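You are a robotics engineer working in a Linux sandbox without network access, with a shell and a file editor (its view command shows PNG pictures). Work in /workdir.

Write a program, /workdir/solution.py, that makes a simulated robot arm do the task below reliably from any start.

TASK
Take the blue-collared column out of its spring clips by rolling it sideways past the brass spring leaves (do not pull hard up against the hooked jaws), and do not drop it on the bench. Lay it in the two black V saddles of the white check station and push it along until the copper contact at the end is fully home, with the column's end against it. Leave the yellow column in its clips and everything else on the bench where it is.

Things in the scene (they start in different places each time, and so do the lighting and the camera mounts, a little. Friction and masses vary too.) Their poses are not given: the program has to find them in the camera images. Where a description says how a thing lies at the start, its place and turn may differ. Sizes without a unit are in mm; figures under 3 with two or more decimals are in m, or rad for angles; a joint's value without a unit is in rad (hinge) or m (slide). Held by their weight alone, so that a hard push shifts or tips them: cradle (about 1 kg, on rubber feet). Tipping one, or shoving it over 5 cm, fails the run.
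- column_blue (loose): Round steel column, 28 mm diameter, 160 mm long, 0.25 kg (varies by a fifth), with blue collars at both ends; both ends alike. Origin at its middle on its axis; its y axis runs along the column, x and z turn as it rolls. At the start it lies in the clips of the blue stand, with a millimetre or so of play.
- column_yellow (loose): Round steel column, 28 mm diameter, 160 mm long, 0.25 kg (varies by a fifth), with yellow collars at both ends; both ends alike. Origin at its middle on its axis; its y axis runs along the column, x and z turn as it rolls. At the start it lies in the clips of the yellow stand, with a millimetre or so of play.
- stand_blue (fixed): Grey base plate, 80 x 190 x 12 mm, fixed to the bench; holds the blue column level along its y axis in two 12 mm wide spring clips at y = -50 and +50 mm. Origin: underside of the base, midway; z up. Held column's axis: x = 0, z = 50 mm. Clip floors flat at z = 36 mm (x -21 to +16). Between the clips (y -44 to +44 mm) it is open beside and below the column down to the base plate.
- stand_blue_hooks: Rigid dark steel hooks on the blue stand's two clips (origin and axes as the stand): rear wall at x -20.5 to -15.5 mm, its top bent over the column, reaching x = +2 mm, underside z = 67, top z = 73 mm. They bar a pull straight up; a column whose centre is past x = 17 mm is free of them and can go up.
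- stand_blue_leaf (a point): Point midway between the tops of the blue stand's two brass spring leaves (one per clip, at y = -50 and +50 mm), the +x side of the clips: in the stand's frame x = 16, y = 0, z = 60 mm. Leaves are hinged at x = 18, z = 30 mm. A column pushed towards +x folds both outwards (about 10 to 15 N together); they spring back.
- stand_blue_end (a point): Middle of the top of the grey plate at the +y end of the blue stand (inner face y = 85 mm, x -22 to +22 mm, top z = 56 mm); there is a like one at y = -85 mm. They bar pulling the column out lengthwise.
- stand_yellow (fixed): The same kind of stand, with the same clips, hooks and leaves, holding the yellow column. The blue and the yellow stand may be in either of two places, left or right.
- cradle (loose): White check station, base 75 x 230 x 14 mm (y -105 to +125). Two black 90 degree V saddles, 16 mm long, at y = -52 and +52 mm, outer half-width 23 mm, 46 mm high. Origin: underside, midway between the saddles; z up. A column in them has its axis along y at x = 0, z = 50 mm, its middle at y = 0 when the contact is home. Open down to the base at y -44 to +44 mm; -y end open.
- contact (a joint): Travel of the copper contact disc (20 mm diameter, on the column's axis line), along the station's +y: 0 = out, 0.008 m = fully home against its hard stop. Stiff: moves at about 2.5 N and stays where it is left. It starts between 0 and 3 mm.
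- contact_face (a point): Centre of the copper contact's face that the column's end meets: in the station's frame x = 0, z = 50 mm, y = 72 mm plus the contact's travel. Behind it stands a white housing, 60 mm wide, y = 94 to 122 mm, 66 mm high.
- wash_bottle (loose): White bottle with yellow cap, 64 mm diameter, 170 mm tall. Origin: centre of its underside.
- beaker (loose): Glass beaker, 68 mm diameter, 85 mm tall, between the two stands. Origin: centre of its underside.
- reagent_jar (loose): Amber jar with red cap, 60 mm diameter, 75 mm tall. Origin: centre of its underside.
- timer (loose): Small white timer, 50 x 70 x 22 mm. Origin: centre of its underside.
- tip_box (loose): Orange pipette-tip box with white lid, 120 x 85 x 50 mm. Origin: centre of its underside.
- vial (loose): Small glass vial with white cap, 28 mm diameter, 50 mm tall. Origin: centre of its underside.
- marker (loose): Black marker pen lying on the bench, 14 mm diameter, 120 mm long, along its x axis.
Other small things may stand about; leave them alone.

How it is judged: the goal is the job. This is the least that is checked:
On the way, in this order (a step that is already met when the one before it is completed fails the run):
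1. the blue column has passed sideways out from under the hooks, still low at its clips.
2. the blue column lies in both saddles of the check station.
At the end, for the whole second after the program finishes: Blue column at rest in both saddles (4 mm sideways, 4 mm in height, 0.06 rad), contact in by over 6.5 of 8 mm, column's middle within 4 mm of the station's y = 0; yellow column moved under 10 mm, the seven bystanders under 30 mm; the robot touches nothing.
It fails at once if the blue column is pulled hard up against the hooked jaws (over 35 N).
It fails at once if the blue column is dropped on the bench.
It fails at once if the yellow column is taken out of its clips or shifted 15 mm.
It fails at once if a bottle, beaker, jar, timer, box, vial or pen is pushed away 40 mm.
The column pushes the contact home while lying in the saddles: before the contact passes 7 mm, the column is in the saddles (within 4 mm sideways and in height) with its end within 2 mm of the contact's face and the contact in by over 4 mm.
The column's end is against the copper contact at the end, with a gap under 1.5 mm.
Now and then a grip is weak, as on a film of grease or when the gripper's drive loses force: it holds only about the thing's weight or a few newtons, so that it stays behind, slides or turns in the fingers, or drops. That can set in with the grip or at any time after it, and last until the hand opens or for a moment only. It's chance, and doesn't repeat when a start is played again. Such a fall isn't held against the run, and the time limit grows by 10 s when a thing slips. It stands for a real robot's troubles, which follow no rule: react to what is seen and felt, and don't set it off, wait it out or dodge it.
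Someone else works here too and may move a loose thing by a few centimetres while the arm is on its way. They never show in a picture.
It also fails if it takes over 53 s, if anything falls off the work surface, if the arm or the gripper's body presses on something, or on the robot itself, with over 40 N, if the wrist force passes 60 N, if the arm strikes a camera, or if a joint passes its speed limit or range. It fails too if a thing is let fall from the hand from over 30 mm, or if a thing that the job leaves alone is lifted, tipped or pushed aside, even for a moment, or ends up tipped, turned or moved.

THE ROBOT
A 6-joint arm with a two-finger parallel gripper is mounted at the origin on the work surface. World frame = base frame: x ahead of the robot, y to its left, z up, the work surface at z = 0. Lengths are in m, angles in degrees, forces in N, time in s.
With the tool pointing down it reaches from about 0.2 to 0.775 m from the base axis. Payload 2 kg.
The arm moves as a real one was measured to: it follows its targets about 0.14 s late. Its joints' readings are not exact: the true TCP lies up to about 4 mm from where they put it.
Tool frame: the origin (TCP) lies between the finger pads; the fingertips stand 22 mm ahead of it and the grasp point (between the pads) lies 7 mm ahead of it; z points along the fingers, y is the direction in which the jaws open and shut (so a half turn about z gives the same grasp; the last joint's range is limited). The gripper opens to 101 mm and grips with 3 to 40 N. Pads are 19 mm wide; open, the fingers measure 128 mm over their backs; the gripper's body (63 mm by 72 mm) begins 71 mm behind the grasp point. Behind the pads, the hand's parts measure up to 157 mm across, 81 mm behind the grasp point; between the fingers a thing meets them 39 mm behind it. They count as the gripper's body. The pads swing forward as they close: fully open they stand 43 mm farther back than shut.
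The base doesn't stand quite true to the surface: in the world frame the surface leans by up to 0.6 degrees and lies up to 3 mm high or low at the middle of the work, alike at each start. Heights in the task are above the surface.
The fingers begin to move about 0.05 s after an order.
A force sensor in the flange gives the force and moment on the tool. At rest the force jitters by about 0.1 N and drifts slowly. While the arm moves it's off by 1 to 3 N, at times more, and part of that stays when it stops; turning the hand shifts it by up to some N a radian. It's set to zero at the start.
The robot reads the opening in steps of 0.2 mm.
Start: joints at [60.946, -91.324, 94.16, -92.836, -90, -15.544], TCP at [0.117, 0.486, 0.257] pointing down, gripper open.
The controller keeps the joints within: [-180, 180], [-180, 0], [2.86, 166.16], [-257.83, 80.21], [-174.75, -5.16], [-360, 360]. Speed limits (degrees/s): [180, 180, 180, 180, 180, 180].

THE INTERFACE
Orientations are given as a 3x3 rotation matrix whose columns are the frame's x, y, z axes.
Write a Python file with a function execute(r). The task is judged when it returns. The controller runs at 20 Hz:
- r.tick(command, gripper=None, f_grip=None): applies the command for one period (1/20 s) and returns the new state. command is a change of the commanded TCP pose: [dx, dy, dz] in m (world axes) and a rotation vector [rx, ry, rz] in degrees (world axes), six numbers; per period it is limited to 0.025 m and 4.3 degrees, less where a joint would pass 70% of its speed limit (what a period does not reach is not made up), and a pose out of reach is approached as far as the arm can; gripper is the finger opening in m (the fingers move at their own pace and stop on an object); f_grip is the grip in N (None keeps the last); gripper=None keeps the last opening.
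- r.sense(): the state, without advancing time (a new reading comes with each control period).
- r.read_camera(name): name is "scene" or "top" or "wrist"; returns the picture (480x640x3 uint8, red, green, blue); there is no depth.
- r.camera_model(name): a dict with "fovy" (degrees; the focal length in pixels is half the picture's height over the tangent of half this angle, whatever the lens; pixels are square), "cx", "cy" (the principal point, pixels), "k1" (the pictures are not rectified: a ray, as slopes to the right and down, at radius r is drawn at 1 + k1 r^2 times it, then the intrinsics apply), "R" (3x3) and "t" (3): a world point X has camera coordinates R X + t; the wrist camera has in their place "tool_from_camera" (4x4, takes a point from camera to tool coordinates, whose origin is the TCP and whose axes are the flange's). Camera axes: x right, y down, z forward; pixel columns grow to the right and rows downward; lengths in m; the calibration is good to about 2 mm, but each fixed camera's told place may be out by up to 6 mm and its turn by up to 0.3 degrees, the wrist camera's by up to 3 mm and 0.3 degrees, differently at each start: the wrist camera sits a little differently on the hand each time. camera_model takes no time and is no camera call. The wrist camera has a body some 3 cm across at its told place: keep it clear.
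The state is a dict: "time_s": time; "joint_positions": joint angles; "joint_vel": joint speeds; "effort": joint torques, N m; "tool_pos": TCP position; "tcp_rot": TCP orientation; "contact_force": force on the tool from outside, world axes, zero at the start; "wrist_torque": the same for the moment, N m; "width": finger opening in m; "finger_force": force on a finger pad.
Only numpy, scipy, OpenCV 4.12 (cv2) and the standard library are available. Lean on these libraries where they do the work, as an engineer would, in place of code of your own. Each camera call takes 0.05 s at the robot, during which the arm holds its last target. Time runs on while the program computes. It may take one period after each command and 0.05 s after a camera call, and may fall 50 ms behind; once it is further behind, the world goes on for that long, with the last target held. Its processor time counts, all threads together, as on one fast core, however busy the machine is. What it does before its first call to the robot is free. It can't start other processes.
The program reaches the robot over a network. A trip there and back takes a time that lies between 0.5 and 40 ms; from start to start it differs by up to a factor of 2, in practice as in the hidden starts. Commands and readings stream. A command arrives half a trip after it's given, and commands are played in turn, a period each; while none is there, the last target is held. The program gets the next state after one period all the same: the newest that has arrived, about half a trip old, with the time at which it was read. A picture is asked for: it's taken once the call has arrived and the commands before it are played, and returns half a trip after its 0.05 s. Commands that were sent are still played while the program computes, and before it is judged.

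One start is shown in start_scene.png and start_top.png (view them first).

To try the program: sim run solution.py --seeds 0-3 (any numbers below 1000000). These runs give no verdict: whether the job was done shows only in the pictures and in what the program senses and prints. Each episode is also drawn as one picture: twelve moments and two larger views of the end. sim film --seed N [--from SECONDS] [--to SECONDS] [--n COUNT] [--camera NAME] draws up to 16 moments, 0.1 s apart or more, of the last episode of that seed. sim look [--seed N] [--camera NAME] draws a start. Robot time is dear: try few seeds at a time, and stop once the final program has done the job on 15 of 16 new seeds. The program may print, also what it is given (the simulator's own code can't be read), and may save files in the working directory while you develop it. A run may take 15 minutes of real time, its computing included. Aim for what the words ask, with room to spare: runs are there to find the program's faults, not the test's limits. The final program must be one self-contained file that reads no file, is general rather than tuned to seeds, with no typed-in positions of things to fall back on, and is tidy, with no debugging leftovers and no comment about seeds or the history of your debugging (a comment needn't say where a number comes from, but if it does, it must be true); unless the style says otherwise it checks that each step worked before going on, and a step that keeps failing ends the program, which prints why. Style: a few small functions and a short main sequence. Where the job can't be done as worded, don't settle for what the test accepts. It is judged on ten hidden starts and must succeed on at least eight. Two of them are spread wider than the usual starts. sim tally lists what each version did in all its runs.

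View /workdir/start_scene.png

View /workdir/start_top.png

```bash
cd /workdir; ls -la; sim --help; sim run --help; sim look --help; sim film --help; nproc; python3 -V
```

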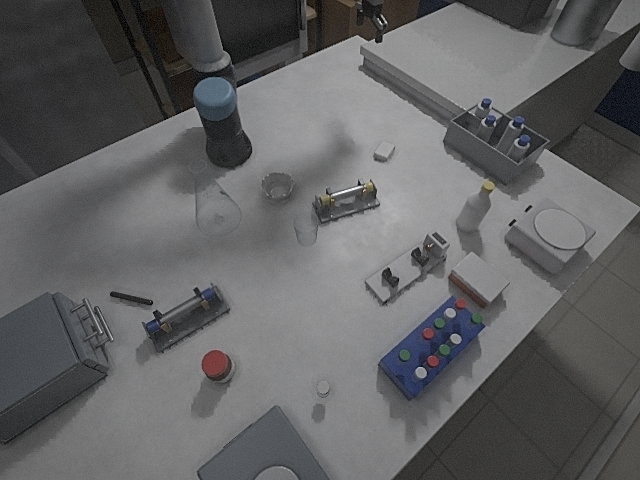

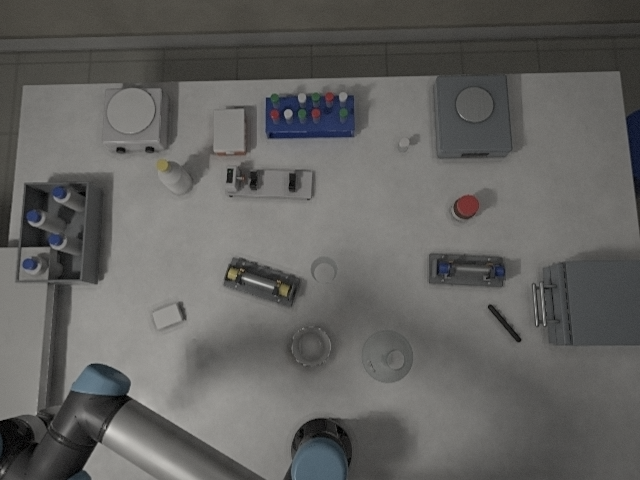

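```text
total 800
drwxr-xr-x  3 agent agent   4096 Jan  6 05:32 .
drwxr-xr-x 23 root  root    4096 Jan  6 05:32 ..
drwxr-xr-x  2 agent agent   4096 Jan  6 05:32 pics
-rw-r--r--  1 agent agent 438066 Jan  1  1970 start_scene.png
-rw-r--r--  1 agent agent 367223 Jan  1  1970 start_top.png
usage: sim [-h] {run,look,film,tally} ...

positional arguments:
  {run,look,film,tally}

options:
  -h, --help            show this help message and exit
usage: sim run [-h] [--seeds SEEDS] [--film] program

positional arguments:
  program

options:
  -h, --help     show this help message and exit
  --seeds SEEDS
  --film
usage: sim look [-h] [--seed SEED] [--camera CAMERA]

options:
  -h, --help       show this help message and exit
  --seed SEED
  --camera CAMERA
usage: sim film [-h] [--seed SEED] [--from START] [--to STOP] [--n N]
                [--camera CAMERA]

options:
  -h, --help       show this help message and exit
  --seed SEED
  --from START
  --to STOP
  --n N
  --camera CAMERA
4
Python 3.13.15
```

```bash
cd /workdir; sim look --seed 1; sim look --seed 2 --camera top; sim look --seed 1 --camera wrist; ls -la pics; sim tally; python3 -c "import cv2,scipy,numpy;print(cv2.__version__,scipy.__version__,numpy.__version__)"; pip list 2>/dev/null
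```

```text
picture: /workdir/pics/look_1.png
picture: /workdir/pics/look_2.png
picture: /workdir/pics/look_3.png
total 1152
drwxr-xr-x 2 agent agent   4096 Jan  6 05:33 .
drwxr-xr-x 3 agent agent   4096 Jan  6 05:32 ..
-rw-r--r-- 1 agent agent 443788 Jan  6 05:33 look_1.png
-rw-r--r-- 1 agent agent 370127 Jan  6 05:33 look_2.png
-rw-r--r-- 1 agent agent 348207 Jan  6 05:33 look_3.png
no runs yet
4.12.0 1.16.1 2.3.5
```

View /workdir/pics/look_1.png

View /workdir/pics/look_2.png

View /workdir/pics/look_3.png

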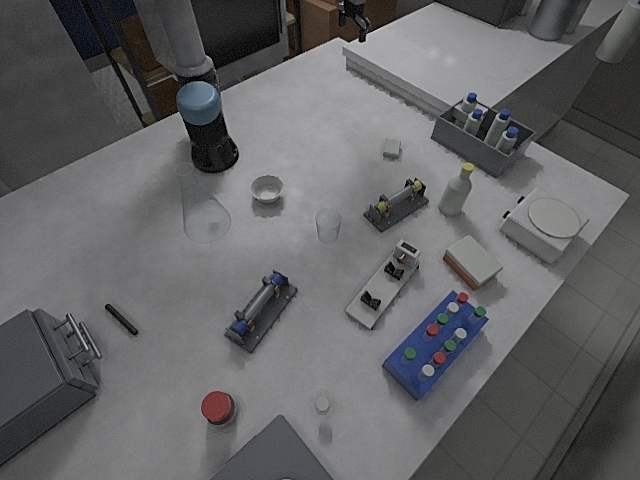

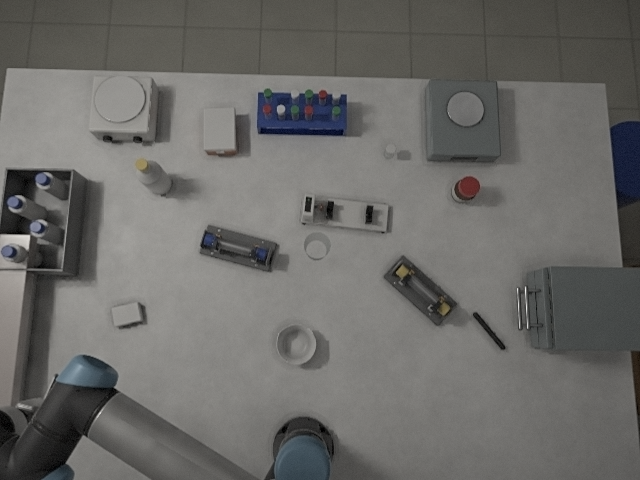

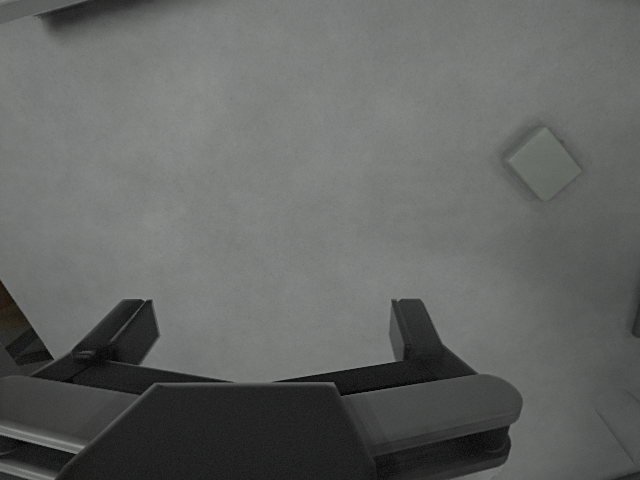

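```bash
cd /workdir; mkdir -p dev data; cat > dev/probe0.py <<'E'
import numpy as np, cv2, pickle, time, os
def execute(r):
    np.set_printoptions(precision=4,suppress=True,linewidth=150)
    d={}
    for n in ("scene","top","wrist"):
        d[n+'_m']=r.camera_model(n); d[n]=r.read_camera(n)
        print(n,d[n+'_m'])
    d['s']=r.sense(); print(d['s'])
    print(os.getcwd())
    k=len(os.listdir('data'))
    pickle.dump(d,open('data/start_%d_%d.pkl'%(k,os.getpid()),'wb'))
E
sim run dev/probe0.py --seeds 0; ls data pics
for s in 3 4 5 6 7 8 9 10 11 12 13 14; do sim look --seed $s --camera top; done
```

```text
seed 0: ran (1.47 s)
  peaks (forces smoothed over 0.04 s; joint_speed as a share of its limit): {'wrist_N': 0.02, 'joint_speed': 0.0}
  printed:
    scene {'fovy': 68.63355495038937, 'cx': 322.63230102167284, 'cy': 241.98789543167544, 'k1': -0.01895424517347378, 'R': array([[ 0.6492,  0.7606,  0.0045],
           [ 0.6473, -0.5493, -0.5285],
           [-0.3995,  0.346 , -0.849 ]]), 't': array([-0.3305, -0.306 ,  1.1723])}
    top {'fovy': 48.70296513262079, 'cx': 314.44030939571894, 'cy': 234.91981574663092, 'k1': 0.002778118072997071, 'R': array([[-0.0073, -1.    , -0.0037],
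           [-0.9826,  0.0079, -0.1854],
           [ 0.1854,  0.0023, -0.9827]]), 't': array([-0.0169,  0.5326,  1.2946])}
    wrist {'fovy': 68.15841710446847, 'cx': 327.607555167874, 'cy': 243.39543444801046, 'k1': 0.005941304674972632, 'tool_from_camera': array([[ 0.0002, -0.9212, -0.389 ,  0.0878],
           [ 1.    ,  0.0001,  0.0003,  0.0207],
           [-0.0002, -0.389 ,  0.9212, -0.1499],
           [ 0.    ,  0.    ,  0.    ,  1.    ]])}
    {'time_s': 0.175, 'joint_positions': array([ 60.9451, -91.3237,  94.1599, -92.8364, -89.9995, -15.5441]), 'joint_vel': array([ 0.0253, -0.0083,  0.0098,  0.0145, -0.0264,  0.0275]), 'effort': array([ -0.0233, -21.8727, -22.499 ,  -2.3941,  -0.0084,   0.0061]), 'tool_pos': array([0.1168, 0.4862, 0.257 ]), 'tcp_rot': array([[ 0.2336,  0.9723, -0.    ],
           [ 0.9723, -0.2336,  0.    ],
           [ 0.    , -0.    , -1.    ]]), 'contact_force': array([0.0305, 0.0882, 0.035 ]), 'wrist_torque': array([-0.0035, -0.0097,  0.0024]), 'finger_force': 0.0, 'width': 0.1008}
    /workdir
1 run
data:
start_0_1041.pkl

pics:
look_1.png
look_2.png
look_3.png
picture: /workdir/pics/look_4.png
picture: /workdir/pics/look_5.png
picture: /workdir/pics/look_6.png
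picture: /workdir/pics/look_7.png
picture: /workdir/pics/look_8.png
picture: /workdir/pics/look_9.png
picture: /workdir/pics/look_10.png
picture: /workdir/pics/look_11.png
picture: /workdir/pics/look_12.png
picture: /workdir/pics/look_13.png
picture: /workdir/pics/look_14.png
picture: /workdir/pics/look_15.png
```

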